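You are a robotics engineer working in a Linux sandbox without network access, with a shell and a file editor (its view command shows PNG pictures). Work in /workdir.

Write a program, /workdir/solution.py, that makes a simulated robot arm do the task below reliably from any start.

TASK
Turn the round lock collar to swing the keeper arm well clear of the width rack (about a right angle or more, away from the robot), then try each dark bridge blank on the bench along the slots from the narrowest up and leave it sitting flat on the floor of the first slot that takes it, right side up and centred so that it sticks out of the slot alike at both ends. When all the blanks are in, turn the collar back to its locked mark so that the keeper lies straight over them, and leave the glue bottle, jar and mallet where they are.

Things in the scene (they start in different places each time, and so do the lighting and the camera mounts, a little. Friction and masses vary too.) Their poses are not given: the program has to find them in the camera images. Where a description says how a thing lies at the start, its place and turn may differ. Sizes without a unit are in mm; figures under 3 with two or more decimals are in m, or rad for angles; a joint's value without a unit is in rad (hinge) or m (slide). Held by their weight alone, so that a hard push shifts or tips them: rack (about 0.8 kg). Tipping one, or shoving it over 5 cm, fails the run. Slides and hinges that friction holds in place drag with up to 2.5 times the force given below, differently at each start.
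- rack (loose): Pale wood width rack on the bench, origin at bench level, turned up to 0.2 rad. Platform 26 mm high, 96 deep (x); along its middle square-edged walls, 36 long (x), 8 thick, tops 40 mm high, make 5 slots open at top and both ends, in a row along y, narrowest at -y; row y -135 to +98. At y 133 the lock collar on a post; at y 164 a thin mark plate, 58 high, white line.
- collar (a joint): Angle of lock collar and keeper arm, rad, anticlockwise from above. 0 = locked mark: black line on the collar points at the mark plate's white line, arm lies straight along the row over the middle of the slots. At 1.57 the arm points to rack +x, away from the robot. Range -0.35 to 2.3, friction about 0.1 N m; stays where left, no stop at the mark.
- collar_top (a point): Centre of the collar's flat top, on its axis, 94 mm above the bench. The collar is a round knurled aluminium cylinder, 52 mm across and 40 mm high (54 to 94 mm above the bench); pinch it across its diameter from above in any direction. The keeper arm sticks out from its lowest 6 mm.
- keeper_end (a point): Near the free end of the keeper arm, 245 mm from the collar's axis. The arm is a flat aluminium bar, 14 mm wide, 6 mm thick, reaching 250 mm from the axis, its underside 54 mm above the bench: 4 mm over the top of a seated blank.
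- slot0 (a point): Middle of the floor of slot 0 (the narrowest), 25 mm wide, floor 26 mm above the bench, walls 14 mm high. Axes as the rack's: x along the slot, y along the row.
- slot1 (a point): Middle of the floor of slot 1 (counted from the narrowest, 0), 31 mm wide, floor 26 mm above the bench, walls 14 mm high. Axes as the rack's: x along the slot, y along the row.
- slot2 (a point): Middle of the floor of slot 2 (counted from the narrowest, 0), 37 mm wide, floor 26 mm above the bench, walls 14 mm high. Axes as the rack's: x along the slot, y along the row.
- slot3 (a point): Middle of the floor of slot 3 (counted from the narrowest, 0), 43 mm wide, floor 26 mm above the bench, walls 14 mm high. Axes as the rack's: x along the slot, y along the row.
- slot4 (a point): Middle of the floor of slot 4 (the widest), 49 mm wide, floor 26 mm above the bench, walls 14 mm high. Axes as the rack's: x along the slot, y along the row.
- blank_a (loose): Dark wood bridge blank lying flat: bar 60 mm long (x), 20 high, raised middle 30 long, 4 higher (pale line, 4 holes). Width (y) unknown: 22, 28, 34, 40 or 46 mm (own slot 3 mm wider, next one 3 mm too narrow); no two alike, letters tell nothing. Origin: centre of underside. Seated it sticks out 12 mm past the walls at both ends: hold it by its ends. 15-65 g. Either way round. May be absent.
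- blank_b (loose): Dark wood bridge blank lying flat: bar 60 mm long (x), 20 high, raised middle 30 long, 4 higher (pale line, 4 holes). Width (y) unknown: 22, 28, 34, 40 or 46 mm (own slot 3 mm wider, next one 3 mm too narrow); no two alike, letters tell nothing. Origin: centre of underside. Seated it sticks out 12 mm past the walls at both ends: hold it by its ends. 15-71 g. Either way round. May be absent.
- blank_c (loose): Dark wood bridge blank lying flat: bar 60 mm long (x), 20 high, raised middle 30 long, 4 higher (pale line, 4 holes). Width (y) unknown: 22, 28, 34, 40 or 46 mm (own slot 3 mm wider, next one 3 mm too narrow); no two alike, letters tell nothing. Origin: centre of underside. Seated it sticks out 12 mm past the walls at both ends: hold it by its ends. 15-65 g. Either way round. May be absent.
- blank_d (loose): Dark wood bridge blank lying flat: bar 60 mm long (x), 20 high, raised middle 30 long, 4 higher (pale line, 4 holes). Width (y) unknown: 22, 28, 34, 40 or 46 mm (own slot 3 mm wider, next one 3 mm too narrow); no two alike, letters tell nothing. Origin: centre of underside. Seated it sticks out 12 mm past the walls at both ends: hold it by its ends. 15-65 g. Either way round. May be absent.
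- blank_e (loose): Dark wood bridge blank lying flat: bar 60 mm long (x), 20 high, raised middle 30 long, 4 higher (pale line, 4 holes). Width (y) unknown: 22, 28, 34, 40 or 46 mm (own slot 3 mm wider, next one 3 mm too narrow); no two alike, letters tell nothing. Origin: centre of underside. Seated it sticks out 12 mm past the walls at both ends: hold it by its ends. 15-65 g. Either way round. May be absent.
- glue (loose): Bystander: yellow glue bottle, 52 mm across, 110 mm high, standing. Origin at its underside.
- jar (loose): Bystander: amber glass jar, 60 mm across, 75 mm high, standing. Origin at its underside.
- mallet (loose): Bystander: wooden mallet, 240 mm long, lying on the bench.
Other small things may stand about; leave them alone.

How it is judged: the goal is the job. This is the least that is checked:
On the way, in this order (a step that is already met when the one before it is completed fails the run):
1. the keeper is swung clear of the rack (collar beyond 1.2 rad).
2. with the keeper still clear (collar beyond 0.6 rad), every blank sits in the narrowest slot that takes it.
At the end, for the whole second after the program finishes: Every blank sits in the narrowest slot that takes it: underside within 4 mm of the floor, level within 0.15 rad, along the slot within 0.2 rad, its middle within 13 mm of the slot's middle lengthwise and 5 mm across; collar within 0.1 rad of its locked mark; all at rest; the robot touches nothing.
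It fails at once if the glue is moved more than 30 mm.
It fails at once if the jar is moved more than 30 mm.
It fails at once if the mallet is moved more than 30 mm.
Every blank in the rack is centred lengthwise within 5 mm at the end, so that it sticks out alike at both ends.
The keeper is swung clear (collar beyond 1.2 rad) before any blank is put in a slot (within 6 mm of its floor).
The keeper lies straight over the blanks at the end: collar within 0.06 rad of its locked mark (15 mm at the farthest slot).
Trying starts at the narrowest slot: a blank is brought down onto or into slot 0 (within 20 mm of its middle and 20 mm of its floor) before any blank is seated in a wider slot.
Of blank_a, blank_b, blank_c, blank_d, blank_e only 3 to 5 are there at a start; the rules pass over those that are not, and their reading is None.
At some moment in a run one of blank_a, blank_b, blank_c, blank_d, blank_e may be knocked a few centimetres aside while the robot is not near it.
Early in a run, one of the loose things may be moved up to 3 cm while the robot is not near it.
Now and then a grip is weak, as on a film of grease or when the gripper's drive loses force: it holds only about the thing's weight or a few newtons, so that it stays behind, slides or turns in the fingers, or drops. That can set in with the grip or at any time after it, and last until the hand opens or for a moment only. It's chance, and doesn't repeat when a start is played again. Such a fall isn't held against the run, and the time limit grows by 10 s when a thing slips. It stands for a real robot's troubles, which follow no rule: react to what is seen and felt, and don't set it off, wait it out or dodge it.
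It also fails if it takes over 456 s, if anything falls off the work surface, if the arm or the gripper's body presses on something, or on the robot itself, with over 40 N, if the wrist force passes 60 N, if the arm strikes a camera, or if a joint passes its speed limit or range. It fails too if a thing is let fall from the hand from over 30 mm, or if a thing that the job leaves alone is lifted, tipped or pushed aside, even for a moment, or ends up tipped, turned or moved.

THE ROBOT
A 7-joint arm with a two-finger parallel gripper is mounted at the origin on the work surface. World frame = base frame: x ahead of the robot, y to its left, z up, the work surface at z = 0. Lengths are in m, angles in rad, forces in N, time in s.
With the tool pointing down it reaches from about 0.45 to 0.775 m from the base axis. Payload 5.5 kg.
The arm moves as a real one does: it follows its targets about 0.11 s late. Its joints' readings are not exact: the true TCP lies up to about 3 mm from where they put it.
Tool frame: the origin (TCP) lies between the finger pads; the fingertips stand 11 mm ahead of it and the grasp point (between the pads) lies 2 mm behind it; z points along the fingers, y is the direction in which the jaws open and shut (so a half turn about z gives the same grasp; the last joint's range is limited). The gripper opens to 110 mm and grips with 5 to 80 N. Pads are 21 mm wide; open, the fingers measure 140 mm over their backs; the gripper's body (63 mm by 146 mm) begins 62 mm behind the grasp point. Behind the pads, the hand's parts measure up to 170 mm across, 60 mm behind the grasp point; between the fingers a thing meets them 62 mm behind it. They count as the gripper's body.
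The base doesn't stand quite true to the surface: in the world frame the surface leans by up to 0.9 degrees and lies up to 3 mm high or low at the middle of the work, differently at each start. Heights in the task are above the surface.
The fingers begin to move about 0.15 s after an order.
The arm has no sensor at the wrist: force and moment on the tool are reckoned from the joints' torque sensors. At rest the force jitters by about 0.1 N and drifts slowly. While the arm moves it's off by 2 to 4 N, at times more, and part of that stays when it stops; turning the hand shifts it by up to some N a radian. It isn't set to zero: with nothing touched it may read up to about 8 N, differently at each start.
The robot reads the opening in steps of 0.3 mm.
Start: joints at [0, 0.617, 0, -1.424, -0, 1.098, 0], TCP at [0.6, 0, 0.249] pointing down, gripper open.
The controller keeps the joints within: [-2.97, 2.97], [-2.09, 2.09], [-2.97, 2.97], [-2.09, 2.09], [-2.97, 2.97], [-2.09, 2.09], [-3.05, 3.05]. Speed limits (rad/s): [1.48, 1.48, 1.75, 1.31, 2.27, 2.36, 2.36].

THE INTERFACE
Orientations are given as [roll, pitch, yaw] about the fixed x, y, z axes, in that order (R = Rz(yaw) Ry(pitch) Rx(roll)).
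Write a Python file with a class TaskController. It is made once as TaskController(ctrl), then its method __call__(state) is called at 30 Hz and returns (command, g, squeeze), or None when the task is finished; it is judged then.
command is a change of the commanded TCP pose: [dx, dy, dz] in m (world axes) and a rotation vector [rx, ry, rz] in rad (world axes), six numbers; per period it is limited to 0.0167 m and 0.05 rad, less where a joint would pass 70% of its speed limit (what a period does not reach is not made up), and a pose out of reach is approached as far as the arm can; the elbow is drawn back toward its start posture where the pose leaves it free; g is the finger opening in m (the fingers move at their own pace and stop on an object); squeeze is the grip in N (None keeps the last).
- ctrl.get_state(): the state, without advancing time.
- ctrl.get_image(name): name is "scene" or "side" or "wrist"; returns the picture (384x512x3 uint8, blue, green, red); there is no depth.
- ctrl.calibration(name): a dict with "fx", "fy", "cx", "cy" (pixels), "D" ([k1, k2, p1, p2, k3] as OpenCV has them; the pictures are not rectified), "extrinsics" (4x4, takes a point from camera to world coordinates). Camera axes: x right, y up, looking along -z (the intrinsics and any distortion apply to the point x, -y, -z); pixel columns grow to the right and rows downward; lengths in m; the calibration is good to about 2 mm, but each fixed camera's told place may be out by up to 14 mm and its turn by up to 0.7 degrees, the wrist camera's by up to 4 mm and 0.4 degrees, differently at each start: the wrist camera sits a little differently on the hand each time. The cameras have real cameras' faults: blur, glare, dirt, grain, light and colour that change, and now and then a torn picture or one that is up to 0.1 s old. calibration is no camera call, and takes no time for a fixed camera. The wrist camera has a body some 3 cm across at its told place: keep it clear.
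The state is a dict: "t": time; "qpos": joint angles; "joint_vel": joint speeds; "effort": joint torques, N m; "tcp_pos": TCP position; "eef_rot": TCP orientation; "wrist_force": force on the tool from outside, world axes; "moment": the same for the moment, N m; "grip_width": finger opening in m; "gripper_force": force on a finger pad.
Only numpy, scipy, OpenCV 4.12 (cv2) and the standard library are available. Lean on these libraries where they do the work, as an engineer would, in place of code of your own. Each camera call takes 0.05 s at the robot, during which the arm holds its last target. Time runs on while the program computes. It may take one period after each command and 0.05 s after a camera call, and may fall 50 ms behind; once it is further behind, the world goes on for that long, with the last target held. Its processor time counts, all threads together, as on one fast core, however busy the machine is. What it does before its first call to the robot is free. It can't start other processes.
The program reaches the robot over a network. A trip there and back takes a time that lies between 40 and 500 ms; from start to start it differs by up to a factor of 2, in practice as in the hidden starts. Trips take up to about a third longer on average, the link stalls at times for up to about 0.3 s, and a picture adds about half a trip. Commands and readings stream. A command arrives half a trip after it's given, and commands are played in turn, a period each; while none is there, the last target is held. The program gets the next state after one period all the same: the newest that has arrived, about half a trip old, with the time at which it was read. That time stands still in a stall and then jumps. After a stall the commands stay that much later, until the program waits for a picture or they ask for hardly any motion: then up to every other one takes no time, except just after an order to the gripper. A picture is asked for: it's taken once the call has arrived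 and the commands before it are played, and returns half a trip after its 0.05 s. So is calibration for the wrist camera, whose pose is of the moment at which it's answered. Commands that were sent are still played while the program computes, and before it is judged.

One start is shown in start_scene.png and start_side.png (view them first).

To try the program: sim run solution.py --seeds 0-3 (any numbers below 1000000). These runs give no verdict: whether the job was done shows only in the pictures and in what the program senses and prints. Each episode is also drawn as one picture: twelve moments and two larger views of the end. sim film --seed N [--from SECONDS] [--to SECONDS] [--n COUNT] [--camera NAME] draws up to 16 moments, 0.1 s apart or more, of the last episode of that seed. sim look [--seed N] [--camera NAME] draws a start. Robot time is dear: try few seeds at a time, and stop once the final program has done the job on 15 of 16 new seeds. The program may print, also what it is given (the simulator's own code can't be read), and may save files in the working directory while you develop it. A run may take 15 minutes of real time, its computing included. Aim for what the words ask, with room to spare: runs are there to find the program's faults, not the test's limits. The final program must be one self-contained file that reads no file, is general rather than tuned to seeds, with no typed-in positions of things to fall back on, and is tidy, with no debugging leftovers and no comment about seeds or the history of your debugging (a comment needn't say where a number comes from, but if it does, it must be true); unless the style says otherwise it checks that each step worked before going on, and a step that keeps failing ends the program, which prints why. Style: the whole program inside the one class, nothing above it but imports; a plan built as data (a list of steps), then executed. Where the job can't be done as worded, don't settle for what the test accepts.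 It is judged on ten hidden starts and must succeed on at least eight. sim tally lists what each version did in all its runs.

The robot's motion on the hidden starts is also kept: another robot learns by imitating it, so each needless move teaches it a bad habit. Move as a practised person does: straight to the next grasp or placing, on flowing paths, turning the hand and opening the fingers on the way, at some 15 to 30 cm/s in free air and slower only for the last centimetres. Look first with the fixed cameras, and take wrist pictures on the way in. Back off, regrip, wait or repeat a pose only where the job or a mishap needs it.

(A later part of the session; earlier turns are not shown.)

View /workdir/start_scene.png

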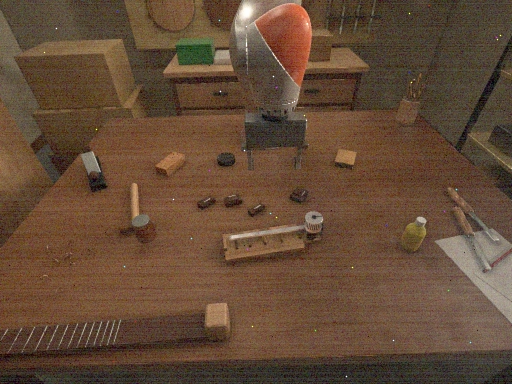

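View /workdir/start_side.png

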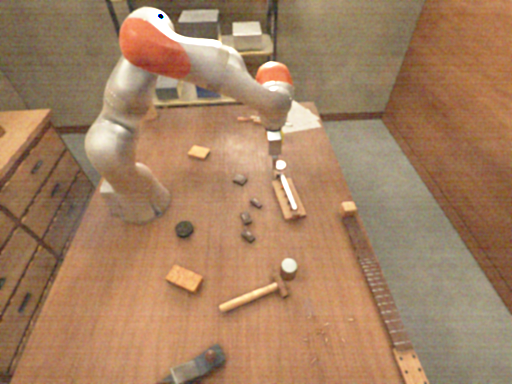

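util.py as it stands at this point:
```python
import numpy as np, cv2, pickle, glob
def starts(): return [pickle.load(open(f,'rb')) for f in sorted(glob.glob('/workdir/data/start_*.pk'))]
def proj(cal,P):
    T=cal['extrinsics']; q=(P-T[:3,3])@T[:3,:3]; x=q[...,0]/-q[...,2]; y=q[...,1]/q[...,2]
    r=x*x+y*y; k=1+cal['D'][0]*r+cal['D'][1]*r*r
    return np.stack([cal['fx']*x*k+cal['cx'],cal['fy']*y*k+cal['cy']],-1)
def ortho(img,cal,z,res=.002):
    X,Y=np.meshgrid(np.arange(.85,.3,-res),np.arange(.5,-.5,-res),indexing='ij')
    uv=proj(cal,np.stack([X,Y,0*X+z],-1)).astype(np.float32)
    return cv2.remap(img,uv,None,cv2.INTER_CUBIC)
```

```bash
cd /workdir; cat > solution.py <<'E'
import itertools
from types import SimpleNamespace

import cv2
import numpy as np
from scipy import ndimage
from scipy.spatial.transform import Rotation


class TaskController:
    """Opens the keeper, gauges each blank along the free slots by touch, and locks the keeper.

    Things are located by fitting their outlines to picture edges. The hand frame has its origin
    at the TCP, z up along the fingers, y along the jaws and x towards the wrist camera. A pose is
    [x, y, z, yaw, pitch, roll]. Lengths are in m, except in the arguments of _box and _disc (mm).
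    """

    class Setback(Exception):
        """A step did not work; the message says why."""

    PERIOD = 1 / 30
    ATTEMPTS = 6

    SLOT_Y = (-0.1145, -0.0785, -0.0365, 0.0115, 0.0655)
    WALL_Y_MM = (-135, -102, -63, -18, 33, 90)
    WIDTHS = (0.022, 0.028, 0.034, 0.040, 0.046)    # WIDTHS[i] belongs in slot i
    SLOT_PLAY = 0.003
    FLOOR, WALL_TOP = 0.026, 0.040
    COLLAR_Y, COLLAR_TOP = 0.133, 0.094
    KEEPER_OPEN = 1.68
    BLANK_LENGTH = 0.060
    LINE_INSET, LINE_HEIGHT = 0.0063, 0.0243        # the pale line on a blank

    GRASP_HEIGHT = 0.018                            # TCP above a held blank's underside
    TRAVEL_HEIGHT = 0.076
    BLANK_GAP, COLLAR_GAP = 0.073, 0.074
    BLANK_SQUEEZE, COLLAR_SQUEEZE = 10.0, 13.0
    TOUCH_FORCE, BUMP_FORCE = 6.5, 22.0
    FAST, MEDIUM, SLOW = 0.28, 0.14, 0.035
    TURN_RATE, ELBOW_RATE = 1.25, 0.8

    # Colour direction (blue, green, red) in which the inside of an outline differs from outside.
    ANY, PALE, WHITE, DARK = (0, 0, 0), (0, 1, 0), (1, 0, 0), (0.6, 0, -1)

    def __init__(self, ctrl):
        self.ctrl = ctrl
        self.state = ctrl.get_state()
        self.pose = self._measured_pose()           # as commanded
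        self.gap, self.squeeze = self.state["grip_width"], self.BLANK_SQUEEZE
        self.rest_force = np.array(self.state["wrist_force"])
        self.cameras = {}
        self.rack = None                            # pose, then the collar's angle
        self.blanks = []                            # those that are still to be seated
        self.seated = {}                            # slot -> the blank's frame in the rack's
        self.dismissed = []                         # dark patches that proved to be no blanks
        self.bystanders = np.zeros((0, 3))          # points on their tops
        self.program = self._run()

    def __call__(self, state):
        self.state = state
        return next(self.program, None)

    # ------------------------------------------------------------------ plan

    def _run(self):
        if not (yield from self._execute([("survey the bench", self._survey, ())])):
            return
        plan = [("swing the keeper clear", self._turn_collar, (self.KEEPER_OPEN,))]
        plan += [(f"seat blank {i + 1}", self._seat_next_blank, ()) for i in range(len(self.blanks))]
        plan += [("seat any blank left over", self._seat_leftovers, ()),
                 ("lock the keeper", self._turn_collar, (0.0,)),
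                 ("withdraw", self._withdraw, ())]
        if (yield from self._execute(plan)):
            print(f"done: slots {sorted(self.seated)} filled, collar at {self.rack[6]:.3f} rad")

    def _execute(self, plan):
        for name, step, args in plan:
            for _ in range(self.ATTEMPTS):
                try:
                    yield from step(*args)
                    break
                except self.Setback as why:
                    print(f"{self.state['t']:.1f} s, {name}: {why}")
            else:
                print(f"giving up: '{name}' failed {self.ATTEMPTS} times")
                return False
        return True

    # ------------------------------------------------------------------ steps

    def _survey(self):
        """Finds rack, bystanders and blanks without moving, and trues up the cameras."""
        yield from self._wait(1)
        for name in ("scene", "side", "wrist"):
            self._read_calibration(name)
        fixed = [self._picture("scene"), self._picture("side")]
        wrist = self._picture("wrist")
        self._true_up_wrist_camera(wrist)
        self._find_rack(wrist)
        for view in fixed:
            found = self._search_rack(view, self.rack[:2], (0.035, 0.035), [self.rack[3]])
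            view.camera[:2, 3] += self.rack[:2] - found[:2]
        self._find_bystanders(fixed)
        self.blanks = self._find_blanks(fixed, wrist)
        self._refresh_blanks(wrist)
        if not self.blanks:
            raise self.Setback("no blank is in sight")

    def _turn_collar(self, angle):
        """Pinches the collar from above and turns it until the picture shows it at the angle."""
        yaw = self.rack[3] + (0.0 if angle else np.pi / 2)
        self.gap = self.COLLAR_GAP
        yield from self._travel(self._over_collar(0.135, yaw))
        view = yield from self._look()
        self._track_rack(view, self.COLLAR_Y)
        self._track_keeper(view)
        self._refresh_blanks(view)
        yield from self._move((self._over_collar(self.COLLAR_TOP - 0.009, yaw), self.MEDIUM))
        try:
            yield from self._grip(0.052, self.COLLAR_SQUEEZE)
            for _ in range(3):
                yield from self._move((self._turned(angle - self.rack[6]), self.MEDIUM))
                self.rack[6] = angle
                view = yield from self._look()
                self._track_keeper(view)
                if not angle:
                    self._track_rack(view, self.COLLAR_Y)
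                error = abs(self.rack[6] - angle)
                if error < (0.13 if angle else 0.02):
                    return
                if error > 0.3 or not self._holding(0.052):
                    break
            raise self.Setback(f"the collar slipped in the fingers, at {self.rack[6]:.2f} rad")
        finally:
            self.gap = self.COLLAR_GAP

    def _seat_next_blank(self):
        """Takes the blank that looks narrowest, as it needs the fewest tries, and gauges it."""
        if not self.blanks or len(self.seated) == len(self.SLOT_Y):
            return
        blank = min(self.blanks, key=lambda b: (not b.urgent, b.doubtful, b.width))
        for _ in range(5):
            if not (yield from self._inspect(blank)):
                return
            grasp = self._end_grasp(blank)
            if blank.upright and self._clearance([grasp], self.BLANK_GAP)[0] > 0.003:
                break
            yield from self._rearrange(blank)
        else:
            raise self.Setback("the blank cannot be laid ready for a grasp by its ends")
        try:
            yield from self._pick(blank, grasp, self.BLANK_LENGTH)
            yield from self._gauge(blank)
        except self.Setback:
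            yield from self._let_go(blank)
            raise

    def _seat_leftovers(self):
        if not self.blanks and len(self.seated) < len(self.SLOT_Y):
            self.blanks = self._find_blanks([self._picture("scene"), self._picture("side")])
        while self.blanks and len(self.seated) < len(self.SLOT_Y):
            yield from self._seat_next_blank()
        if len(self.seated) < 3:
            raise self.Setback("fewer than three blanks have been found")

    def _withdraw(self):
        yield from self._await_open()
        yield from self._move((self._over_collar(0.16, self.pose[3]), self.FAST))
        yield from self._arrive()

    # ------------------------------------------------------------------ handling blanks

    def _inspect(self, blank):
        """Measures the blank on the way in, camera nearly overhead. False if there is none."""
        self.gap = self.BLANK_GAP
        hover = self._end_grasp(blank)
        hover[:2] -= 0.025 * np.array([np.cos(hover[3]), np.sin(hover[3])])
        hover[2] = self._bench_height(hover) + (0.13 if blank.lost else 0.09)
        while self._clearance([hover], self.gap)[0] < 0.012:
            hover[2] += 0.01
        yield from self._travel(hover)
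        for _ in range(2):
            view = yield from self._look()
            if self._identify(view, blank, 0.15 if blank.lost else 0.07):
                self._refresh_blanks(view)
                return True
        self.blanks.remove(blank)
        if blank.doubtful:
            self.dismissed.append(blank.frame[:2, 3])
            return False
        yield from self._move((self.pose + [0, 0, 0.1, 0, 0, 0], self.FAST))
        view = yield from self._look()
        self.blanks = self._find_blanks([self._picture("scene"), self._picture("side")], view)
        self._refresh_blanks(view)
        raise self.Setback("the blank is not where it was seen")

    def _end_grasp(self, blank, across=False, pitch=0.0):
        """Hand pose on the blank, of the two equivalent yaws the one that needs less turning."""
        centre = self._apply(blank.frame, np.array([0, 0, 0.010]))
        yaw = np.arctan2(blank.frame[1, 0], blank.frame[0, 0]) + (0 if across else np.pi / 2)
        azimuth = np.arctan2(centre[1], centre[0])
        yaws = [a for a in yaw + np.pi * np.arange(-2, 3) if abs(a - azimuth) < 2.85]
        yaw = min(yaws, key=lambda a: abs(a - self.pose[3]) + 1.1 * abs(a - self.rack[3] - np.pi / 2))
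        return np.array([*centre[:2], centre[2] + self.GRASP_HEIGHT - 0.010, yaw, pitch, 0])

    def _pick(self, blank, grasp, span):
        self.gap = span + self.BLANK_GAP - self.BLANK_LENGTH
        above = grasp + [0, 0, 0.032, 0, 0, 0]
        over = np.r_[above[:2], self.pose[2], above[3:]]
        awkward = abs(grasp[3] - self.pose[3]) > 0.5 or self.pose[2] - grasp[2] > 0.09
        legs = [(over, self.FAST)] if awkward else [(above, self.FAST)]
        yield from self._move(*legs, (grasp, self.MEDIUM))
        yield from self._grip(span, self.BLANK_SQUEEZE)
        blank.origin = grasp
        blank.in_hand = np.linalg.inv(self._frame(*grasp)) @ blank.frame

    def _gauge(self, blank):
        """Tries the held blank on the free slots, narrowest first, and leaves it where it goes in."""
        free = [slot for slot in range(len(self.SLOT_Y)) if slot not in self.seated]
        hover = self._over_slot(blank, free[0], self.TRAVEL_HEIGHT - self.GRASP_HEIGHT)
        yield from self._travel(hover, held=blank)
        yield from self._sight_slot(blank, free[0])
        for slot in free:
            should_fit = blank.width <= self.WIDTHS[slot]
            for shift in (0.0, 0.0017, -0.0017) if should_fit else (self._sidestep(blank, slot),):
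                if (yield from self._try_slot(blank, slot, shift, should_fit)):
                    yield from self._seat(blank, slot, shift)
                    return
            if should_fit:
                raise self.Setback(f"the blank looks narrow enough but catches on slot {slot}")
        raise self.Setback("no free slot takes the blank")

    def _sidestep(self, blank, slot):
        """Shift that keeps a much too wide blank off a seated neighbour while it spans the slot."""
        overhang = (blank.width - self.WIDTHS[slot] - self.SLOT_PLAY) / 2
        return max(0.0, overhang - 0.005) * ((slot - 1 in self.seated) - (slot + 1 in self.seated))

    def _sight_slot(self, blank, slot):
        """Measures the held blank and the rack in one picture, so that their errors cancel."""
        for _ in range(2):
            view = yield from self._look()
            if not self._holding(self.BLANK_LENGTH):
                raise self.Setback("the grip has gone weak")
            if self._measure_in_hand(view, blank):
                self._track_rack(view, self.SLOT_Y[slot], blank)
                return
        raise self.Setback("the blank has shifted in the fingers")

    def _try_slot(self, blank, slot, shift, should_fit):
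        """Lowers the blank just into the slot's mouth. False if it comes to rest on the walls.

        The depth is bounded because the force is known only a round trip late; the light grip
        lets the blank slide the rest.
        """
        def at(height):
            return self._over_slot(blank, slot, height, shift)

        rack = self._frame(*self.rack[:6])
        y_now = self._apply(np.linalg.inv(rack), self.pose[:3])[1]
        in_the_way = any(y_now < self.SLOT_Y[other] < self.SLOT_Y[slot] for other in self.seated)
        legs = [(at(self.WALL_TOP + 0.006), self.MEDIUM)]
        if blank.touched:
            clear = at(self.WALL_TOP + (0.018 if in_the_way else 0.008))
            legs = [(np.r_[self.pose[:2], clear[2:]], self.MEDIUM), (clear, self.MEDIUM)]
        first = 0.0025 if should_fit else 0.001
        for depth in [first] if should_fit else first + 0.0015 * np.arange(4):
            yield from self._move(*legs, (at(self.WALL_TOP - depth), self.SLOW), blend=0.12)
            legs = []
            if (yield from self._arrive()) > self.TOUCH_FORCE:
                blank.in_hand[2, 3] += depth
                blank.touched = True
                return False
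            if not self._holding(self.BLANK_LENGTH):
                raise self.Setback("the grip has gone weak")
        return True

    def _seat(self, blank, slot, shift):
        yield from self._move((self._over_slot(blank, slot, self.FLOOR, shift), self.SLOW))
        yield from self._wait(2)
        self.gap = self.BLANK_GAP
        for _ in range(2):
            view = yield from self._look()
            frame = self._measure_in_slot(view, blank, slot)
            if frame is not None:
                self.seated[slot] = frame
                self.blanks.remove(blank)
                return
        raise self.Setback(f"the blank does not sit properly in slot {slot}")

    def _let_go(self, blank):
        """After a mishap: lays the blank on the bench if it is held aloft, and opens the hand."""
        blank.urgent = True
        if blank.in_hand is not None:
            yield from self._arrive()
            if self.gap < self.BLANK_LENGTH and self._touching(self.BLANK_LENGTH):
                try:
                    yield from self._lay_down(blank, self._free_spot(blank, blank.origin))
                except self.Setback as why:
                    print(f"{self.state['t']:.1f} s, laying the blank down: {why}")
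                    yield from self._arrive()
            if blank.in_hand is not None:
                blank.frame = self._frame(*blank.last_held) @ blank.in_hand
                blank.in_hand, blank.lost = None, True
        self.gap = self.BLANK_GAP
        blank.touched = False

    def _lay_down(self, blank, pose, span=BLANK_LENGTH):
        yield from self._travel(pose + [0, 0, 0.02, 0, 0, 0], (pose, self.SLOW), held=blank, span=span)
        yield from self._wait(2)
        self.gap = span + self.BLANK_GAP - self.BLANK_LENGTH
        blank.frame, blank.in_hand = self._frame(*pose) @ blank.in_hand, None
        yield from self._await_open()

    def _rearrange(self, blank):
        raise self.Setback("rearrange")
        yield

    def _free_spot(self, blank, pose):
        """The nearest pose like the given one, at bench level, with room all round."""
        offsets = np.array(list(itertools.product(np.arange(-0.2, 0.21, 0.02), repeat=2)))
        for offset in offsets[np.argsort(np.hypot(*offsets.T))]:
            spot = np.r_[pose[:2] + offset, 0, pose[3:]]
            spot[2] = self._bench_height(spot) + self.GRASP_HEIGHT + 0.001
            if 0.46 < np.hypot(*spot[:2]) < 0.7 and abs(spot[1]) < 0.36:
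                others = self._obstacles(blank)
                reach = np.where(others[:, 2] > 0.07, 0.095, 0.066)
                if (np.hypot(*(others[:, :2] - spot[:2]).T) > reach).all():
                    return spot
        return pose

    # ------------------------------------------------------------------ target poses

    def _over_collar(self, height, yaw):
        point = self._apply(self._frame(*self.rack[:6]), np.array([0, self.COLLAR_Y, height]))
        return np.r_[point, yaw, 0, 0]

    def _turned(self, angle):
        """The hand's pose after turning the collar by the angle.

        An axis that is a little off would lever up the rack's far end, and the rack would then turn
        along. So the hand also leans slightly the way that presses that end down.
        """
        rack = self._frame(*self.rack[:6])
        lean = Rotation.from_rotvec(rack[:3, 0] * 0.012 * abs(angle))
        turned = lean * Rotation.from_rotvec(rack[:3, 2] * angle) * Rotation.from_euler("ZYX", self.pose[3:])
        euler = turned.as_euler("ZYX")
        euler[0] = self._nearest_angle(euler[0], self.pose[3] + angle)
        return np.r_[self.pose[:3], euler]

    def _over_slot(self, blank, slot, height, shift=0.0):
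        """Hand pose that puts the held blank's underside at a height over the slot's middle."""
        yaw = self.rack[3] + np.pi / 2
        point = self._apply(self._frame(*self.rack[:6]), np.array([0, self.SLOT_Y[slot] + shift, height]))
        offset = blank.in_hand[:3, 3] * [1, 0, 1]
        return np.r_[point - self._apply(self._frame(yaw=yaw), offset), yaw, 0, 0]

    def _bench_height(self, point):
        normal = self._frame(*self.rack[:6])[:3, 2]
        return self.rack[2] - normal[:2] @ (point[:2] - self.rack[:2]) / normal[2]

    # ------------------------------------------------------------------ motion

    def _command(self, pose):
        turn = Rotation.from_euler("ZYX", pose[3:]) * Rotation.from_euler("ZYX", self.pose[3:]).inv()
        change = np.r_[pose[:3] - self.pose[:3], turn.as_rotvec()]
        self.pose = pose.copy()
        return change, self.gap, self.squeeze

    def _wait(self, periods):
        for _ in range(periods):
            yield self._command(self.pose)

    def _path(self, legs, blend):
        """One pose per period. Each leg starts while the last is slowing, which rounds the corners."""
        start, end, previous, motions = 0.0, 0.0, self.pose, []
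        for pose, speed in legs:
            change = pose - previous
            line = previous + np.linspace(0, 1, 9)[:, None] * change
            # The elbow angle follows from the distance between shoulder and wrist.
            reach = np.linalg.norm(line[:, :3] + [0, 0, 0.273 - 0.36], axis=1)
            elbow = 2 * np.arccos(np.minimum(reach / 0.82, 1))
            wrist = line[:, 3] - np.arctan2(line[:, 1], line[:, 0])
            cruise = max(np.linalg.norm(change[:3]) / speed,
                         np.linalg.norm(change[3:] * [1, 2, 2]) / self.TURN_RATE,
                         8 * np.abs(np.diff(wrist)).max() / (1.2 * self.TURN_RATE),
                         8 * np.abs(np.diff(elbow)).max() / self.ELBOW_RATE)
            ramp = np.clip(np.sqrt(np.linalg.norm(change * [1, 1, 1, 0.2, 0.2, 0.2])), 0.12, 0.36)
            cruise = max(cruise, ramp)
            start = max(start, end - blend)
            end = max(end, start + cruise + ramp)
            motions.append((change, start, cruise, ramp))
            previous = pose

        def ramped(t, ramp):
            u = np.clip(t, 0, ramp)
            return (u - ramp / np.pi * np.sin(np.pi * u / ramp)) / 2 + np.maximum(t - ramp, 0)

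        t = np.arange(1, int(end / self.PERIOD) + 2)[:, None] * self.PERIOD
        return self.pose + sum(change * (ramped(t - start, ramp) - ramped(t - start - cruise, ramp)) / cruise
                               for change, start, cruise, ramp in motions)

    def _move(self, *legs, blend=0.3, held=None, span=BLANK_LENGTH):
        """Follows (pose, speed) legs, watching for collisions and for the loss of a held blank."""
        for pose in self._path(legs, blend):
            yield self._command(pose)
            push = self.state["wrist_force"] - self.rest_force
            if np.linalg.norm(push) > self.BUMP_FORCE + 10 and push[2] * (legs[-1][0][2] - pose[2]) <= 0:
                yield from self._back_off()
                raise self.Setback("the hand ran into something")
            if held is not None:
                if self._touching(span):
                    held.last_held = self._measured_pose()
                if not self._holding(span):
                    raise self.Setback("the grip has gone weak" if self._touching(span) else "the blank fell")

    def _back_off(self):
        for pose in self._path([(self._measured_pose() + [0, 0, 0.02, 0, 0, 0], self.FAST)], 0):
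            yield self._command(pose)
        yield from self._wait(20)

    def _travel(self, goal, *last_legs, held=None, span=BLANK_LENGTH):
        """Goes to the goal by the lowest and straightest route that has room."""
        if held is None:
            yield from self._await_open()
        rack = self._frame(*self.rack[:6])
        detour = self._apply(rack, np.array([-0.115, self.COLLAR_Y - 0.03, 0]))
        gap = self.gap if held is None else span
        needed = min(0.008, *(self._clearance([self.pose, goal], gap, held) - 0.002))
        for rise, via in ((-0.04, None), (0, None), (0.02, None), (0, detour), (0.05, None), (0.08, None)):
            height = self._bench_height(goal) + self.TRAVEL_HEIGHT + rise
            corners = [np.r_[self.pose[:2], height, self.pose[3:]]] if height > self.pose[2] + 0.004 else []
            if via is not None:
                corners.append(np.r_[via[:2], height, (self.pose[3:] + goal[3:]) / 2])
            if height > goal[2] + 0.004:
                corners.append(np.r_[goal[:2], height, goal[3:]])
            legs = [(pose, self.FAST) for pose in corners + [goal]]
            path = self._path(legs, 0.36)[::2]
            if self._clearance(path, gap, held, carried=held is not None).min() > needed:
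                break
        yield from self._move(*legs, *last_legs, blend=0.36, held=held, span=span)

    def _arrive(self):
        """Waits until the readings show the arm at its target; gives the peak upward push."""
        peak, since = 0.0, self.state["t"]
        while True:
            peak = max(peak, self.state["wrist_force"][2] - self.rest_force[2])
            error = np.linalg.norm(self.state["tcp_pos"] - self.pose[:3])
            if error < 0.00015 or (peak > self.TOUCH_FORCE and error < 0.001) or self.state["t"] > since + 1.2:
                return peak
            yield from self._wait(1)

    def _grip(self, span, squeeze):
        self.gap, self.squeeze = span - 0.015, squeeze
        since, firm = self.state["t"], 0
        while firm < 2:
            yield from self._wait(1)
            firm = firm + 1 if self._holding(span) else 0
            if self.state["t"] > since + 1.4:
                raise self.Setback("the grip is weak" if self._touching(span) else "the fingers missed")

    def _await_open(self):
        since = self.state["t"]
        while self.state["grip_width"] < self.gap - 0.006 and self.state["t"] < since + 1.2:
            yield from self._wait(1)

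    def _touching(self, span):
        return abs(self.state["grip_width"] - span) < 0.004

    def _holding(self, span):
        return self._touching(span) and self.state["gripper_force"] > 0.45 * self.squeeze

    def _measured_pose(self):
        roll, pitch, yaw = self.state["eef_rot"]
        hand = Rotation.from_euler("ZYX", [yaw, pitch, roll]) * Rotation.from_euler("y", np.pi)
        pose = np.r_[self.state["tcp_pos"], hand.as_euler("ZYX")]
        pose[3] = self._nearest_angle(pose[3], self.state["qpos"][0] - self.state["qpos"][6])
        return pose

    # ------------------------------------------------------------------ room around the hand

    def _obstacles(self, ignored=None):
        """Points on the tops of everything that stands on the bench."""
        def slab(x, y, z):
            return self._box(np.linspace(*x, 2 + int((x[1] - x[0]) / 8)),
                             np.linspace(*y, 2 + int((y[1] - y[0]) / 8)), [z])

        rack = self._frame(*self.rack[:6])
        collar = rack @ self._frame(y=self.COLLAR_Y, yaw=self.rack[6])
        on_rack = [slab((-48, 48), (-135, 98), 26), slab((-18, 18), (-135, 98), 40),
                   slab((-30, 30), (98, 166), 26)]
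        on_rack += [self._apply(frame, slab((-30, 30), (-12, 12), 24)) for frame in self.seated.values()]
        points = [self.bystanders, self._apply(rack, np.vstack(on_rack)),
                  self._apply(collar, np.vstack([self._disc(26, [94]), slab((-7, 7), (-250, 0), 60)]))]
        for blank in self.blanks:
            if blank is not ignored and blank.in_hand is None and not blank.doubtful:
                half = blank.width * 500
                points.append(self._apply(blank.frame, slab((-30, 30), (-half, half), 24)))
        return np.vstack(points)

    def _clearance(self, poses, gap, ignored=None, carried=False):
        """For each pose, the least distance from an obstacle to fingers, body or carried blank."""
        finger = gap / 2 + 0.0075
        boxes = [(finger, 0.011, 0.0075, -0.011), (-finger, 0.011, 0.0075, -0.011), (0, 0.032, 0.075, 0.062)]
        if carried:
            boxes.append((0, 0.026, 0.03, -self.GRASP_HEIGHT))
        poses = np.array(poses)
        turns = Rotation.from_euler("ZYX", poses[:, 3:]).as_matrix()
        x, y, z = np.moveaxis((self._obstacles(ignored) - poses[:, None, :3]) @ turns, 2, 0)
        squares = [np.maximum(abs(x) - half_x, 0) ** 2 + np.maximum(abs(y - centre) - half_y, 0) ** 2
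                   + np.maximum(bottom - z, 0) ** 2 for centre, half_x, half_y, bottom in boxes]
        return np.sqrt(np.min(squares, axis=(0, 2)))

    # ------------------------------------------------------------------ pictures

    def _read_calibration(self, name):
        told = self.ctrl.calibration(name)
        place = told["extrinsics"] @ np.diag([1.0, -1, -1, 1])
        if name == "wrist":
            place = np.linalg.inv(self._frame(*self.pose)) @ place
        matrix = np.array([[told["fx"], 0, told["cx"]], [0, told["fy"], told["cy"]], [0, 0, 1]])
        self.cameras[name] = SimpleNamespace(place=place, matrix=matrix, distortion=np.array(told["D"]))

    def _picture(self, name):
        """An undistorted picture in roughly linear light, with the camera's and the hand's place."""
        camera = self.cameras[name]
        image = cv2.undistort(self.ctrl.get_image(name), camera.matrix, camera.distortion)
        image = cv2.GaussianBlur(cv2.pow(image.astype(np.float32) / 255, 1.8), (0, 0), 1.0)
        self.state = self.ctrl.get_state()
        hand = self._frame(*self._measured_pose())
        return SimpleNamespace(image=image, matrix=camera.matrix, hand=hand, gap=self.state["grip_width"],
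                               on_wrist=name == "wrist",
                               camera=hand @ camera.place if name == "wrist" else camera.place)

    def _look(self):
        """A wrist picture once the arm has settled."""
        yield from self._wait(6)
        view = self._picture("wrist")
        measured = self._measured_pose()
        if np.abs(self.state["joint_vel"]).max() < 0.01 and np.abs(measured - self.pose).max() > 0.002:
            self.pose = measured                    # part of a command was cut short
        if self.state["gripper_force"] < 1 or self._touching(self.BLANK_LENGTH):
            self.rest_force = np.array(self.state["wrist_force"])
        return view

    def _pixels(self, view, points, camera=None):
        camera = view.camera if camera is None else camera
        rays = (points - camera[:3, 3]) @ camera[:3, :3] @ view.matrix.T
        return rays[..., :2] / np.maximum(rays[..., 2:], 0.01)

    def _plan_view(self, view, height, xs, ys, frame=np.eye(4), image=None):
        """The picture resampled on a level grid in the frame; rows run along x."""
        grid = np.stack(np.broadcast_arrays(xs[:, None], ys, height), axis=-1)
        pixels = self._pixels(view, self._apply(frame, grid)).astype(np.float32)
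        if image is None:
            return cv2.remap(view.image, pixels, None, cv2.INTER_LINEAR, borderMode=cv2.BORDER_REPLICATE)
        return cv2.remap(image, pixels, None, cv2.INTER_LINEAR)

    # ------------------------------------------------------------------ outline models
    # A model is a list of convex parts, nearest first. A part is (its corners in pixels, the colour
    # change across its outline or None if that is not to be fitted, whether it hides later parts).

    def _hand_solids(self, gap):
        inner = gap * 500
        solids = [self._box((-23.1, 23.1), (-73, 73), (64.7, 105))]
        for side in (-1, 1):
            solids.append(self._box((-10.5, 10.5), (side * inner, side * (inner + 2.7)), (-11, 16)))
            solids.append(self._box((-11, 11), (side * (inner + 2.7), side * (inner + 15)), (-11, 62)))
        return solids

    def _hand_parts(self, view):
        solids = self._hand_solids(view.gap)
        if not view.on_wrist:
            solids.append(self._box((-70, 90), (-75, 75), (62, 330)))
        return [(self._pixels(view, self._apply(view.hand, solid)), None, True) for solid in solids]

    def _keeper_parts(self, view, rack):
        frame = self._frame(*rack[:6]) @ self._frame(y=self.COLLAR_Y, yaw=rack[6])
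        parts = [(self._disc(26, [94]), self.ANY, False), (self._disc(26, [54, 94]), None, True),
                 (self._box((-7, 7), (-250, 0), [60]), self.ANY, False),
                 (self._box((-7, 7), (-250, 0), (54, 60)), None, True)]
        return [(self._pixels(view, self._apply(frame, points)), *rest) for points, *rest in parts]

    def _rack_parts(self, view, rack):
        parts = [(self._apply(frame, self._box((-31, 31), np.array([-500, 500]) * self.WIDTHS[slot], (0, 23))),
                  None, True) for slot, frame in self.seated.items()]
        for y in self.WALL_Y_MM:
            parts += [(self._box((-18, 18), (y, y + 8), [40]), self.PALE, False),
                      (self._box((-18, 18), (y, y + 8), (26, 40)), self.ANY, True)]
        parts += [(self._box((-48, 48), (-135, 98), [26]), self.PALE, False),
                  (self._box((-48, 48), (-135, 98), (0, 26)), None, True),
                  (self._box((-30, 30), (98, 166), (0, 56)), None, True)]
        frame = self._frame(*rack[:6])
        return self._keeper_parts(view, rack) + [(self._pixels(view, self._apply(frame, points)), *rest)
                                                 for points, *rest in parts]

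    def _blank_parts(self, view, frame, width):
        half, line = width * 500, (width / 2 - self.LINE_INSET) * 1000
        parts = [(self._box((-13.7, 13.7), (line - 2, line + 2), [self.LINE_HEIGHT * 1000]), self.WHITE, True),
                 (self._box((-30, 30), (-half, half), (0.7, 19.3)), self.DARK, True)]
        return [(self._pixels(view, self._apply(frame, points)), *rest) for points, *rest in parts]

    @staticmethod
    def _visible(view, parts):
        """1 where the picture is not covered by the parts."""
        mask = np.ones(view.image.shape[:2], np.float32)
        for corners, _, hides in parts:
            if hides:
                cv2.fillConvexPoly(mask, cv2.convexHull(np.rint(corners).astype(np.int32)), 0)
        return cv2.erode(mask, np.ones((3, 3)))

    @staticmethod
    def _outline_samples(parts, shape):
        """Rows of (corner, next corner, share of the way, outward normal, colour, part number)."""
        hidden = np.zeros(shape, np.uint8)
        rows, first = [np.zeros((0, 9))], 0
        for number, (corners, colour, hides) in enumerate(parts):
            hull = cv2.convexHull(corners.astype(np.float32), returnPoints=False).ravel()
            for a, b in zip(hull, np.roll(hull, -1)) if colour is not None else ():
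                edge = corners[b] - corners[a]
                length = max(np.hypot(*edge), 1e-6)
                count = int(min(length / 4 + 0.6, 400))
                share = (np.arange(count) + 0.5) / max(count, 1)
                spots = np.rint(corners[a] + share[:, None] * edge).astype(int)
                seen = ((spots > 8) & (spots < np.array(shape[::-1]) - 9)).all(axis=1)
                seen[seen] = hidden[spots[seen, 1], spots[seen, 0]] == 0
                row = [first + a, first + b, 0, edge[1] / length, -edge[0] / length, *colour, number]
                rows.append(np.tile(row, (seen.sum(), 1)))
                rows[-1][:, 2] = share[seen]
            if hides:
                polygon = np.rint(corners[hull]).astype(np.int32)
                cv2.fillConvexPoly(hidden, polygon, 1)
                cv2.polylines(hidden, [polygon], True, 1, 7)
            first += len(corners)
        return np.vstack(rows)

    @staticmethod
    def _edges_along(image, spots, normals, colours, reach):
        """Offsets and strengths (0 to 1) of the picture's edges along each normal."""
        steps = np.arange(-int(2 * reach + 4), int(2 * reach + 4) + 1.0)
        grid = spots[:, None] + steps[:, None] * normals[:, None]
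        tangents = normals[:, None, ::-1] * [1, -1]
        profile = np.mean([cv2.remap(image, (grid + k * tangents).astype(np.float32), None, cv2.INTER_LINEAR,
                                     borderMode=cv2.BORDER_REPLICATE) for k in (-1.3, 0, 1.3)], axis=0)
        slope = profile[:, :-2] - profile[:, 2:]
        size = np.linalg.norm(slope / (profile.mean(axis=1, keepdims=True) + 0.02), axis=2)
        size[(slope * colours[:, None]).sum(axis=2) < 0] = 0
        before, peak, after = size[:, :-2], size[:, 1:-1], size[:, 2:]
        is_edge = (peak > before) & (peak >= after)
        offsets = steps[2:-2] + is_edge * 0.5 * (before - after) / np.minimum(before - 2 * peak + after, -1e-6)
        contrast = np.linalg.norm(slope / (profile[:, 1:-1] + 0.02), axis=2)[:, 1:-1]
        return offsets, is_edge * contrast ** 2 / (contrast ** 2 + 0.18 ** 2)

    def _fit(self, view, model, prior, sigma, reaches=(4, 2, 1.5), start=None):
        """Draws model(parameters) onto the picture's edges, searching a shrinking reach in pixels.

        Gives the parameters, and for each outline sample its support (0 to 1) and part number.
        """
        prior, sigma = np.array(prior, float), np.array(sigma, float)
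        values = prior.copy() if start is None else np.array(start, float)
        for reach in reaches:
            parts = model(values)
            samples = self._outline_samples(parts, view.image.shape[:2])
            if not len(samples):
                return SimpleNamespace(values=values, support=np.zeros(1), part=np.full(1, -1), score=0.0)
            a, b = samples[:, :2].T.astype(int)
            share, normals = samples[:, 2:3], samples[:, 3:5]

            def spots(parts):
                corners = np.vstack([part[0] for part in parts])
                return corners[a] * (1 - share) + corners[b] * share

            here = spots(parts)
            jacobian = np.stack([100 * ((spots(model(values + step)) - here) * normals).sum(axis=1)
                                 for step in np.diag(sigma / 100)], axis=1)
            offsets, strengths = self._edges_along(view.image, here, normals, samples[:, 5:8], reach)
            change = np.zeros(len(values))          # in units of sigma
            for spread in reach * np.array([1, 1, 0.8, 0.65, 0.5, 0.5]):
                votes = strengths * np.exp(-0.5 * ((offsets - (jacobian @ change)[:, None]) / spread) ** 2)
                total = votes.sum(axis=1)
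                target = (votes * offsets).sum(axis=1) / (total + 1e-9)
                support = total / (total + 0.15)
                weighted = jacobian.T * support / max(1, reach / 2) ** 2
                change = np.linalg.solve(weighted @ jacobian + np.eye(len(values)),
                                         weighted @ target - (values - prior) / sigma)
            values = values + change * sigma
        return SimpleNamespace(values=values, support=support, part=samples[:, 8], score=support.mean())

    # ------------------------------------------------------------------ seeing the rack

    def _true_up_wrist_camera(self, view):
        """Corrects the camera's place on the hand from the hand's own outline in the picture."""
        told, solids = self.cameras["wrist"].place, self._hand_solids(view.gap)

        def place(values):
            return self._frame(*told[:3, 3] + values[:3], *values[3:]) @ self._frame(*-told[:3, 3]) @ told

        def model(values):
            camera = place(values)
            return [(self._pixels(view, solid, camera), self.ANY, True) for solid in solids]

        fit = self._fit(view, model, np.zeros(6), [0.002] * 3 + [0.003] * 3, (10, 6, 3, 1.5))
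        if fit.score < 0.5:
            raise self.Setback("the fingers are not clear in the wrist picture")
        self.cameras["wrist"].place = place(fit.values)
        view.camera = view.hand @ place(fit.values)

    def _search_rack(self, view, centre, span, yaws, covered=()):
        """Rough x, y and yaw of the rack: a pale platform with a grey disc above its end."""
        cell = 0.002
        xs = centre[0] + np.arange(-span[0] - 55 * cell, span[0] + 55 * cell, cell)
        ys = centre[1] + np.arange(-span[1] - 95 * cell, span[1] + 95 * cell, cell)
        visible = self._visible(view, [*covered, *self._hand_parts(view)])
        layers = []
        for height, weights, shape in (
                (self.FLOOR, (0, 1, 0), self._box((-48, 48), (-135, 98), [0])),
                (self.COLLAR_TOP, (1, 0, -1), self._disc(26, [0]) + [0, self.COLLAR_Y, 0])):
            seen = self._plan_view(view, height, xs, ys, image=visible)
            shade = np.log(self._plan_view(view, height, xs, ys) + 0.005) @ np.float32(weights)
            around = cv2.GaussianBlur(shade * seen, (0, 0), 6) / (cv2.GaussianBlur(seen, (0, 0), 6) + 1e-3)
            layers.append((np.clip(shade - around, -0.2, 0.2) * seen, shape))
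        best = (-np.inf,)
        for yaw in yaws:
            match = 0
            for layer, shape in layers:
                template = self._stencil(self._apply(self._frame(yaw=yaw), shape) / cell, (55, 95))
                template -= cv2.GaussianBlur(template, (0, 0), 6)
                match = match + cv2.matchTemplate(layer, template / np.abs(template).sum(), cv2.TM_CCORR)
            _, value, _, (j, i) = cv2.minMaxLoc(match)
            best = max(best, (value, xs[i + 55], ys[j + 95], yaw))
        return np.array(best[1:])

    def _fit_rack(self, view, prior, sigma, reaches, covered=()):
        """Fits the rack. The score leaves out the walls, whose edges show only in some lights."""
        front = [*self._hand_parts(view), *covered]
        fit = self._fit(view, lambda rack: front + self._rack_parts(view, rack), prior, sigma, reaches)
        walls = fit.part - len(front) - 4 - len(self.seated)
        plain = (walls < 0) | (walls >= 2 * len(self.WALL_Y_MM))
        fit.plain_score = fit.support[plain].mean() if plain.any() else 0.0
        return fit

    def _find_rack(self, view):
        x, y, yaw = self._search_rack(view, view.hand[:2, 3] + [0.04, 0], (0.15, 0.2), np.arange(-0.27, 0.28, 0.03))
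        sigma = [0.004, 0.004, 0.002, 0.03, 0.007, 0.007, 0.05]
        fits = [self._fit_rack(view, [x, y, 0, yaw, 0, 0, angle], sigma, (5, 2.5)) for angle in np.arange(-0.32, 0.5, 0.08)]
        fit = self._fit_rack(view, max(fits, key=lambda f: f.plain_score).values, sigma, (2, 1.5))
        if fit.plain_score < 0.55:
            raise self.Setback("the rack is not in sight")
        self.rack = fit.values

    def _track_rack(self, view, near_y, held=None):
        """Updates the rack's pose from a close picture, searching for it anew if it has moved."""
        covered = []
        if held is not None:
            covered = [(corners, None, True) for corners, *_ in
                       self._blank_parts(view, view.hand @ held.in_hand, held.width + 0.003)]
        sigma = [0.003, 0.002, 0.0015, 0.015, 0.003, 0.003, 0.02]
        fit = self._fit_rack(view, self.rack, sigma, (5, 2.5, 1.5), covered)
        if fit.plain_score < 0.62:
            start = self.rack.copy()
            yaws = self.rack[3] + np.arange(-0.24, 0.25, 0.03)
            start[[0, 1, 3]] = self._search_rack(view, self.rack[:2], (0.045, 0.045), yaws, covered)
            other = self._fit_rack(view, start, [0.004, 0.004, *sigma[2:]], (8, 4, 2.5, 1.5), covered)
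            if other.plain_score > fit.plain_score + 0.08:
                fit = other
        if fit.plain_score < 0.4:
            raise self.Setback("the rack is not clear in the picture")
        self.rack = fit.values

    def _track_keeper(self, view):
        """Updates the collar's angle, sweeping its whole range if the keeper is not as expected."""
        hand = self._hand_parts(view)

        def fit_arm(angle):
            def model(values):
                rack = self.rack + [*values[:2], 0, 0, 0, 0, values[2]]
                return hand + self._keeper_parts(view, rack)

            fit = self._fit(view, model, [0, 0, angle - self.rack[6]], [0.002, 0.002, 0.05], (6, 2.5))
            on_arm = fit.support[fit.part == len(hand) + 2]
            return on_arm.sum() / (len(on_arm) + 8), fit.values

        score, values = fit_arm(self.rack[6])
        if score < 0.6:
            score, values = max(map(fit_arm, np.arange(-0.35, 2.3, 0.06)), key=lambda found: found[0])
        if score < 0.4:
            raise self.Setback("the keeper is not clear in the picture")
        self.rack[[0, 1, 6]] += values

    # ------------------------------------------------------------------ seeing the bench

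    def _bench_grid(self):
        return np.arange(0.28, 0.83, 0.002), np.arange(-0.52, 0.52, 0.002)

    def _darkness(self, view, xs, ys):
        """How much darker than its surroundings each spot is, as a log ratio."""
        red = np.log(self._plan_view(view, 0.02, xs, ys)[..., 2] + 0.004) / 1.8
        red = np.clip(255 + 80 * cv2.morphologyEx(red, cv2.MORPH_OPEN, np.ones((3, 3))), 0, 255).astype(np.uint8)
        return (cv2.medianBlur(red, 61).astype(np.float32) - red) / 80

    def _find_bystanders(self, fixed):
        """Bottle by its yellow, jar by its grey lid, and low pale things such as the mallet."""
        xs, ys = self._bench_grid()
        grid = np.stack(np.meshgrid(xs, ys, indexing="ij"), axis=-1)
        in_rack = (grid - self.rack[:2]) @ self._frame(yaw=self.rack[3])[:2, :2]
        away = (abs(in_rack[..., 0]) > 0.075) | (abs(in_rack[..., 1] - 0.015) > 0.18)

        def blob(view, height, weights, radius):
            shade = np.log(self._plan_view(view, height, xs, ys) + 0.02) @ np.float32(weights)
            seen = self._plan_view(view, height, xs, ys, image=self._visible(view, self._hand_parts(view)))
            return (cv2.GaussianBlur(shade, (0, 0), radius) - cv2.GaussianBlur(shade, (0, 0), 3 * radius)) * seen

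        yellow = blob(fixed[0], 0.045, (-1, 2, -1), 9) * away
        lid = np.minimum(*[blob(view, 0.075, (1, 0, -1), 8) for view in fixed]) * away
        self.bottle, self.jar = [grid[np.unravel_index(m.argmax(), m.shape)] for m in (yellow, lid)]
        pale = np.minimum(*[cv2.dilate(-self._darkness(view, xs, ys), np.ones((5, 5))) for view in fixed])
        low = grid[::3, ::3][((pale > 0.17) & away)[::3, ::3]]
        self.clutter = np.c_[low, np.full(len(low), 0.03)]
        self.bystanders = np.vstack([self._disc(28, [110]) + [*self.bottle, 0],
                                     self._disc(31, [75]) + [*self.jar, 0], self.clutter])

    def _find_blanks(self, fixed, wrist=None):
        """Blanks on the open bench: spots that are dark in all the pictures that show them."""
        xs, ys = self._bench_grid()
        total, weight, layers = 0, 0.2, []
        for view in fixed + ([wrist] if wrist else []):
            visible = self._visible(view, self._hand_parts(view) + self._rack_parts(view, self.rack))
            seen = self._plan_view(view, 0.02, xs, ys, image=visible)
            layers.append(np.clip(self._darkness(view, xs, ys), 0, 0.7) * seen)
            share = cv2.GaussianBlur(seen, (0, 0), 5)
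            total = total + cv2.GaussianBlur(layers[-1], (0, 0), 5) * share
            weight = weight + share ** 2
        dark = total / weight
        peaks = np.argwhere((dark == ndimage.maximum_filter(dark, 25)) & (dark > 0.22))
        to_rack = np.linalg.inv(self._frame(*self.rack[:6]))
        blanks = []
        for i, j in peaks:
            spot = np.array([xs[i], ys[j]])
            x, y, _ = self._apply(to_rack, np.r_[spot, 0])
            taken = [(self.bottle, 0.058), (self.jar, 0.055), *((other, 0.03) for other in self.dismissed),
                     *((point[:2], 0.03) for point in self.clutter)]
            if (not 0.41 < np.hypot(*spot) < 0.78 or not (36 <= i < len(xs) - 36 and 36 <= j < len(ys) - 36)
                    or (abs(x) < 0.074 and -0.165 < y < 0.185)
                    or any(np.hypot(*(spot - other)) < radius for other, radius in taken)):
                continue
            patches = [layer[i - 36:i + 37, j - 36:j + 37] for layer in layers[:2]]
            likeness, yaw, width, offset = self._match_silhouette(fixed, patches, spot)
            if likeness > 0.5:
                frame = self._frame(*spot + offset, self._bench_height(spot), yaw)
                blanks.append(SimpleNamespace(
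                    frame=frame, width=width, evidence=dark[i, j] * likeness, upright=True, measured=False,
                    doubtful=dark[i, j] * likeness < 0.22, urgent=False, lost=False, touched=False,
                    in_hand=None, origin=None, last_held=None))
        return blanks

    def _match_silhouette(self, views, patches, spot):
        """Likeness, yaw, width and offset of the blank that best explains the dark patches."""
        best = (-1.0, 0.0, self.WIDTHS[2], np.zeros(2))
        for width, yaw in itertools.product(self.WIDTHS, np.arange(0, np.pi, np.pi / 15)):
            corners = self._apply(self._frame(*spot, 0, yaw), self._box((-30, 30), (-width * 500, width * 500), (0, 20)))
            found = []
            for view, patch in zip(views, patches):
                eye = view.camera[:3, 3]
                cast = eye + (corners - eye) * (0.02 - eye[2]) / (corners[:, 2:] - eye[2])
                template = cv2.GaussianBlur(self._stencil((cast[:, :2] - spot) / 0.002, (25, 25)), (0, 0), 1.5)
                _, value, _, (j, i) = cv2.minMaxLoc(cv2.matchTemplate(patch, template, cv2.TM_CCOEFF_NORMED))
                found.append((value, i - 11, j - 11))
            likeness = np.mean([value for value, *_ in found])
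            if likeness > best[0]:
                best = (likeness, yaw, width, 0.002 * np.array(max(found)[1:]))
        return best

    # ------------------------------------------------------------------ seeing blanks close up

    def _pale_lines(self, view, level, radius):
        """Frames, at the level's height, under the pale lines within a radius of its origin."""
        axis = np.arange(-radius - 0.03, radius + 0.03, 0.001)
        blue = np.log(self._plan_view(view, self.LINE_HEIGHT, axis, axis, level)[..., 0] + 0.01)
        ridge = cv2.morphologyEx(blue, cv2.MORPH_TOPHAT, cv2.getStructuringElement(cv2.MORPH_ELLIPSE, (11, 11)))
        ridge *= self._plan_view(view, self.LINE_HEIGHT, axis, axis, level, self._visible(view, self._hand_parts(view)))
        smooth = cv2.GaussianBlur(ridge, (0, 0), 1)
        peaks = np.argwhere((smooth == ndimage.maximum_filter(smooth, 21)) & (smooth > 0.25))
        lines = []
        for i, j in sorted(peaks, key=lambda peak: -smooth[tuple(peak)])[:25]:
            labels, _ = ndimage.label(smooth > 0.5 * smooth[i, j])
            points = axis[np.argwhere(labels == labels[i, j])]
            if len(points) < 30:
                continue
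            spreads, directions = np.linalg.eigh(np.cov(points.T))
            breadth, length = np.sqrt(12 * spreads)
            frame = level @ self._frame(*points.mean(axis=0), 0, np.arctan2(*directions[::-1, 1]))
            if (0.021 < length < 0.034 and breadth < 0.009 and np.hypot(*points.mean(axis=0)) < radius + 0.015
                    and all(np.linalg.norm(frame[:3, 3] - other[:3, 3]) > 0.008 for other in lines)):
                lines.append(frame)
        return lines

    def _blank_under(self, view, line):
        """Score, frame and width of the upright blank that best fits the outline round a line."""
        hand = self._hand_parts(view)
        sigma = [0.001, 0.001, 0.03]

        def frame_of(values, width):
            return line @ self._frame(*values[:2], 0, values[2]) @ self._frame(y=self.LINE_INSET - width / 2)

        def model(width, count=2):
            return lambda values: hand + self._blank_parts(view, frame_of(values, width), width)[:count]

        x, y, yaw = self._fit(view, model(self.WIDTHS[0], 1), np.zeros(3), sigma, (2,)).values
        found = []
        for width, flip in itertools.product(self.WIDTHS, (0, np.pi)):
            fit = self._fit(view, model(width), [x, y, yaw + flip], [0.0003, 0.0002, 0.015], (2,))
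            outline = fit.support[fit.part == len(hand) + 1]
            found.append((outline.sum() / (len(outline) + 3), frame_of(fit.values, width), width))
        return max(found, key=lambda blank: blank[0])

    def _upright_blanks(self, view, level, radius):
        """The blanks that lie right side up at a level, but for those known to be seated."""
        rack = self._frame(*self.rack[:6])
        known = [self._pixels(view, self._apply(rack @ frame, np.array(
            [0, self.WIDTHS[slot] / 2 - self.LINE_INSET, self.LINE_HEIGHT]))) for slot, frame in self.seated.items()]
        found = []
        for line in self._pale_lines(view, level, radius):
            pixel = self._pixels(view, self._apply(line, np.array([0, 0, self.LINE_HEIGHT])))
            if all(np.hypot(*(pixel - other)) > 9 for other in known):
                found.append(self._blank_under(view, line))
        return [blank for blank in found if blank[0] > 0.45]

    def _bench_level(self, blank):
        spot = blank.frame[:2, 3]
        return self._frame(*spot, self._bench_height(spot))

    def _identify(self, view, blank, radius):
        """Updates a blank from a wrist picture. False if it is not within the radius."""
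        def distance(frame, other):
            return np.hypot(*(frame[:2, 3] - other.frame[:2, 3]))

        found = self._upright_blanks(view, self._bench_level(blank), radius)
        found = [(score, frame, width) for score, frame, width in found
                 if all(other is blank or distance(frame, other) > min(0.03, distance(frame, blank))
                        for other in self.blanks)]
        if not found:
            return False
        _, blank.frame, blank.width = max(found, key=lambda one: one[0] - 2 * distance(one[1], blank))
        blank.measured, blank.upright, blank.doubtful, blank.lost = True, True, False, False
        return True

    def _refresh_blanks(self, view):
        """Measures the blanks that so far only the fixed cameras have seen, if they are in view."""
        visible = self._visible(view, self._hand_parts(view))
        for blank in self.blanks:
            column, row = np.rint(self._pixels(view, blank.frame[:3, 3] + [0, 0, 0.02])).astype(int)
            if not blank.measured and 15 < column < 497 and 15 < row < 369 and visible[row, column]:
                self._identify(view, blank, 0.02)

    def _measure_in_hand(self, view, blank):
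        """Refines the held blank's place and width. False if it has shifted since the grasp.

        The picture before the grasp fixed the line's place sideways, so that this slanting view of
        it mostly tells its height.
        """
        hand = self._hand_parts(view)
        line = blank.in_hand @ self._frame(y=blank.width / 2 - self.LINE_INSET)
        side = np.sign(line[0, 1])

        def frame_of(values, width, side):
            return self._frame(values[0] + side * (self.LINE_INSET - width / 2), values[1], values[2],
                               values[3] - side * np.pi / 2, 0, 0)

        found = []
        for width, way in itertools.product(self.WIDTHS, (side, -side)):
            if abs(line[0, 3] + way * (self.LINE_INSET - width / 2)) < 0.008:
                fit = self._fit(view, lambda v: hand + self._blank_parts(view, view.hand @ frame_of(v, width, way), width),
                                [line[0, 3], 0, line[2, 3], 0], [0.0002, 0.0005, 0.001, 0.01], (3, 1.5))
                scores = [fit.support[fit.part == len(hand) + k].sum() / (np.sum(fit.part == len(hand) + k) + 1)
                          for k in (0, 1)]
                found.append((scores[1], scores[0], fit.values, width, way))
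        outline_score, line_score, values, width, way = max(found, key=lambda one: one[0] + one[1])
        if min(outline_score, line_score) < 0.5 or abs(values[2] - line[2, 3]) > 0.005:
            return False
        blank.in_hand, blank.width = frame_of(values, width, way), width
        return True

    def _measure_in_slot(self, view, blank, slot):
        """The blank's frame in the rack's if it sits centred on the slot's floor, else None."""
        rack = self._frame(*self.rack[:6])
        seat = self._frame(0, self.SLOT_Y[slot], self.FLOOR)
        flip = np.pi * ((np.linalg.inv(rack) @ view.hand @ blank.in_hand)[0, 0] < 0)
        hand, width = self._hand_parts(view), self.WIDTHS[slot]

        def frame_of(values):
            return seat @ self._frame(*values[:2], 0, values[2] + flip)

        fit = self._fit(view, lambda v: hand + self._blank_parts(view, rack @ frame_of(v), width),
                        np.zeros(3), [0.002, 0.001, 0.03])
        on_line = fit.support[fit.part == len(hand)]
        if on_line.sum() > 0.55 * (len(on_line) + 1) and fit.score > 0.45 and (abs(fit.values) < [0.0035, 0.003, 0.1]).all():
            return frame_of(fit.values)
        return None

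    # ------------------------------------------------------------------ geometry

    @staticmethod
    def _frame(x=0.0, y=0.0, z=0.0, yaw=0.0, pitch=0.0, roll=0.0):
        frame = np.eye(4)
        frame[:3, 3] = x, y, z
        if yaw or pitch or roll:
            frame[:3, :3] = Rotation.from_euler("ZYX", [yaw, pitch, roll]).as_matrix()
        return frame

    @staticmethod
    def _apply(frame, points):
        return points @ frame[:3, :3].T + frame[:3, 3]

    @staticmethod
    def _nearest_angle(angle, reference):
        return reference + (angle - reference + np.pi) % (2 * np.pi) - np.pi

    @staticmethod
    def _box(xs, ys, zs):
        return np.array(list(itertools.product(xs, ys, zs))) / 1000

    @staticmethod
    def _disc(radius, zs):
        angles = np.linspace(0, 2 * np.pi, 24, endpoint=False)
        return np.vstack([np.c_[radius * np.cos(angles), radius * np.sin(angles), np.full(24, z)] for z in zs]) / 1000

    @staticmethod
    def _stencil(points, centre):
        """A template that is 1 inside the hull of the points (in cells from its centre)."""
        template = np.zeros((2 * centre[0] + 1, 2 * centre[1] + 1), np.float32)
        corners = np.rint((points[:, :2] + centre)[:, ::-1] * 16).astype(np.int32)
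        return cv2.fillConvexPoly(template, cv2.convexHull(corners), 1.0, shift=4)
E
cat > off.py <<'E'
from util import *
import time, solution
from solution import TaskController as TC
np.set_printoptions(precision=3,suppress=True,linewidth=200)
class Fake:
    def __init__(s,d): s.d=d
    def get_state(s): return s.d['state2']
    def get_image(s,n): return s.d[n][0]
    def calibration(s,n): return s.d[n][1]
def survey(d):
    c=TC(Fake(d)); list(c._survey()); return c
if __name__=='__main__':
  ims=[]
  for q,d in enumerate(starts()):
    t=time.time(); c=survey(d); print('seed',q,c.rack,round(time.time()-t,2))
    xs,ys=c._bench_grid(); im=(c._plan_view(c._picture('scene'),.02,xs,ys)**(1/1.8)*255).astype(np.uint8)
    px=lambda p:np.rint((p[...,:2]-[xs[0],ys[0]])[...,::-1]/.002).astype(np.int32)
    for p in px(c.bystanders): cv2.circle(im,p,1,(255,0,0))
    for b in c.blanks:
        g=c._end_grasp(b); cl=c._clearance([g],.073,b)[0]
        print('    ',b.frame[:3,3],b.width,b.measured,round(b.evidence,2),b.doubtful,round(cl*1e3))
        cv2.polylines(im,[px(c._apply(b.frame,c._box((-30,30),(-b.width*500,b.width*500),[0])[[0,1,3,2]]))],1,(0,0,255) if b.doubtful else (0,255,0) if b.measured else (0,255,255))
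    ims.append(im)
  cv2.imwrite('m.png',np.vstack([np.hstack(ims[i:i+4]) for i in range(0,16,4)]))
E
OMP_NUM_THREADS=1 python3 off.py
```

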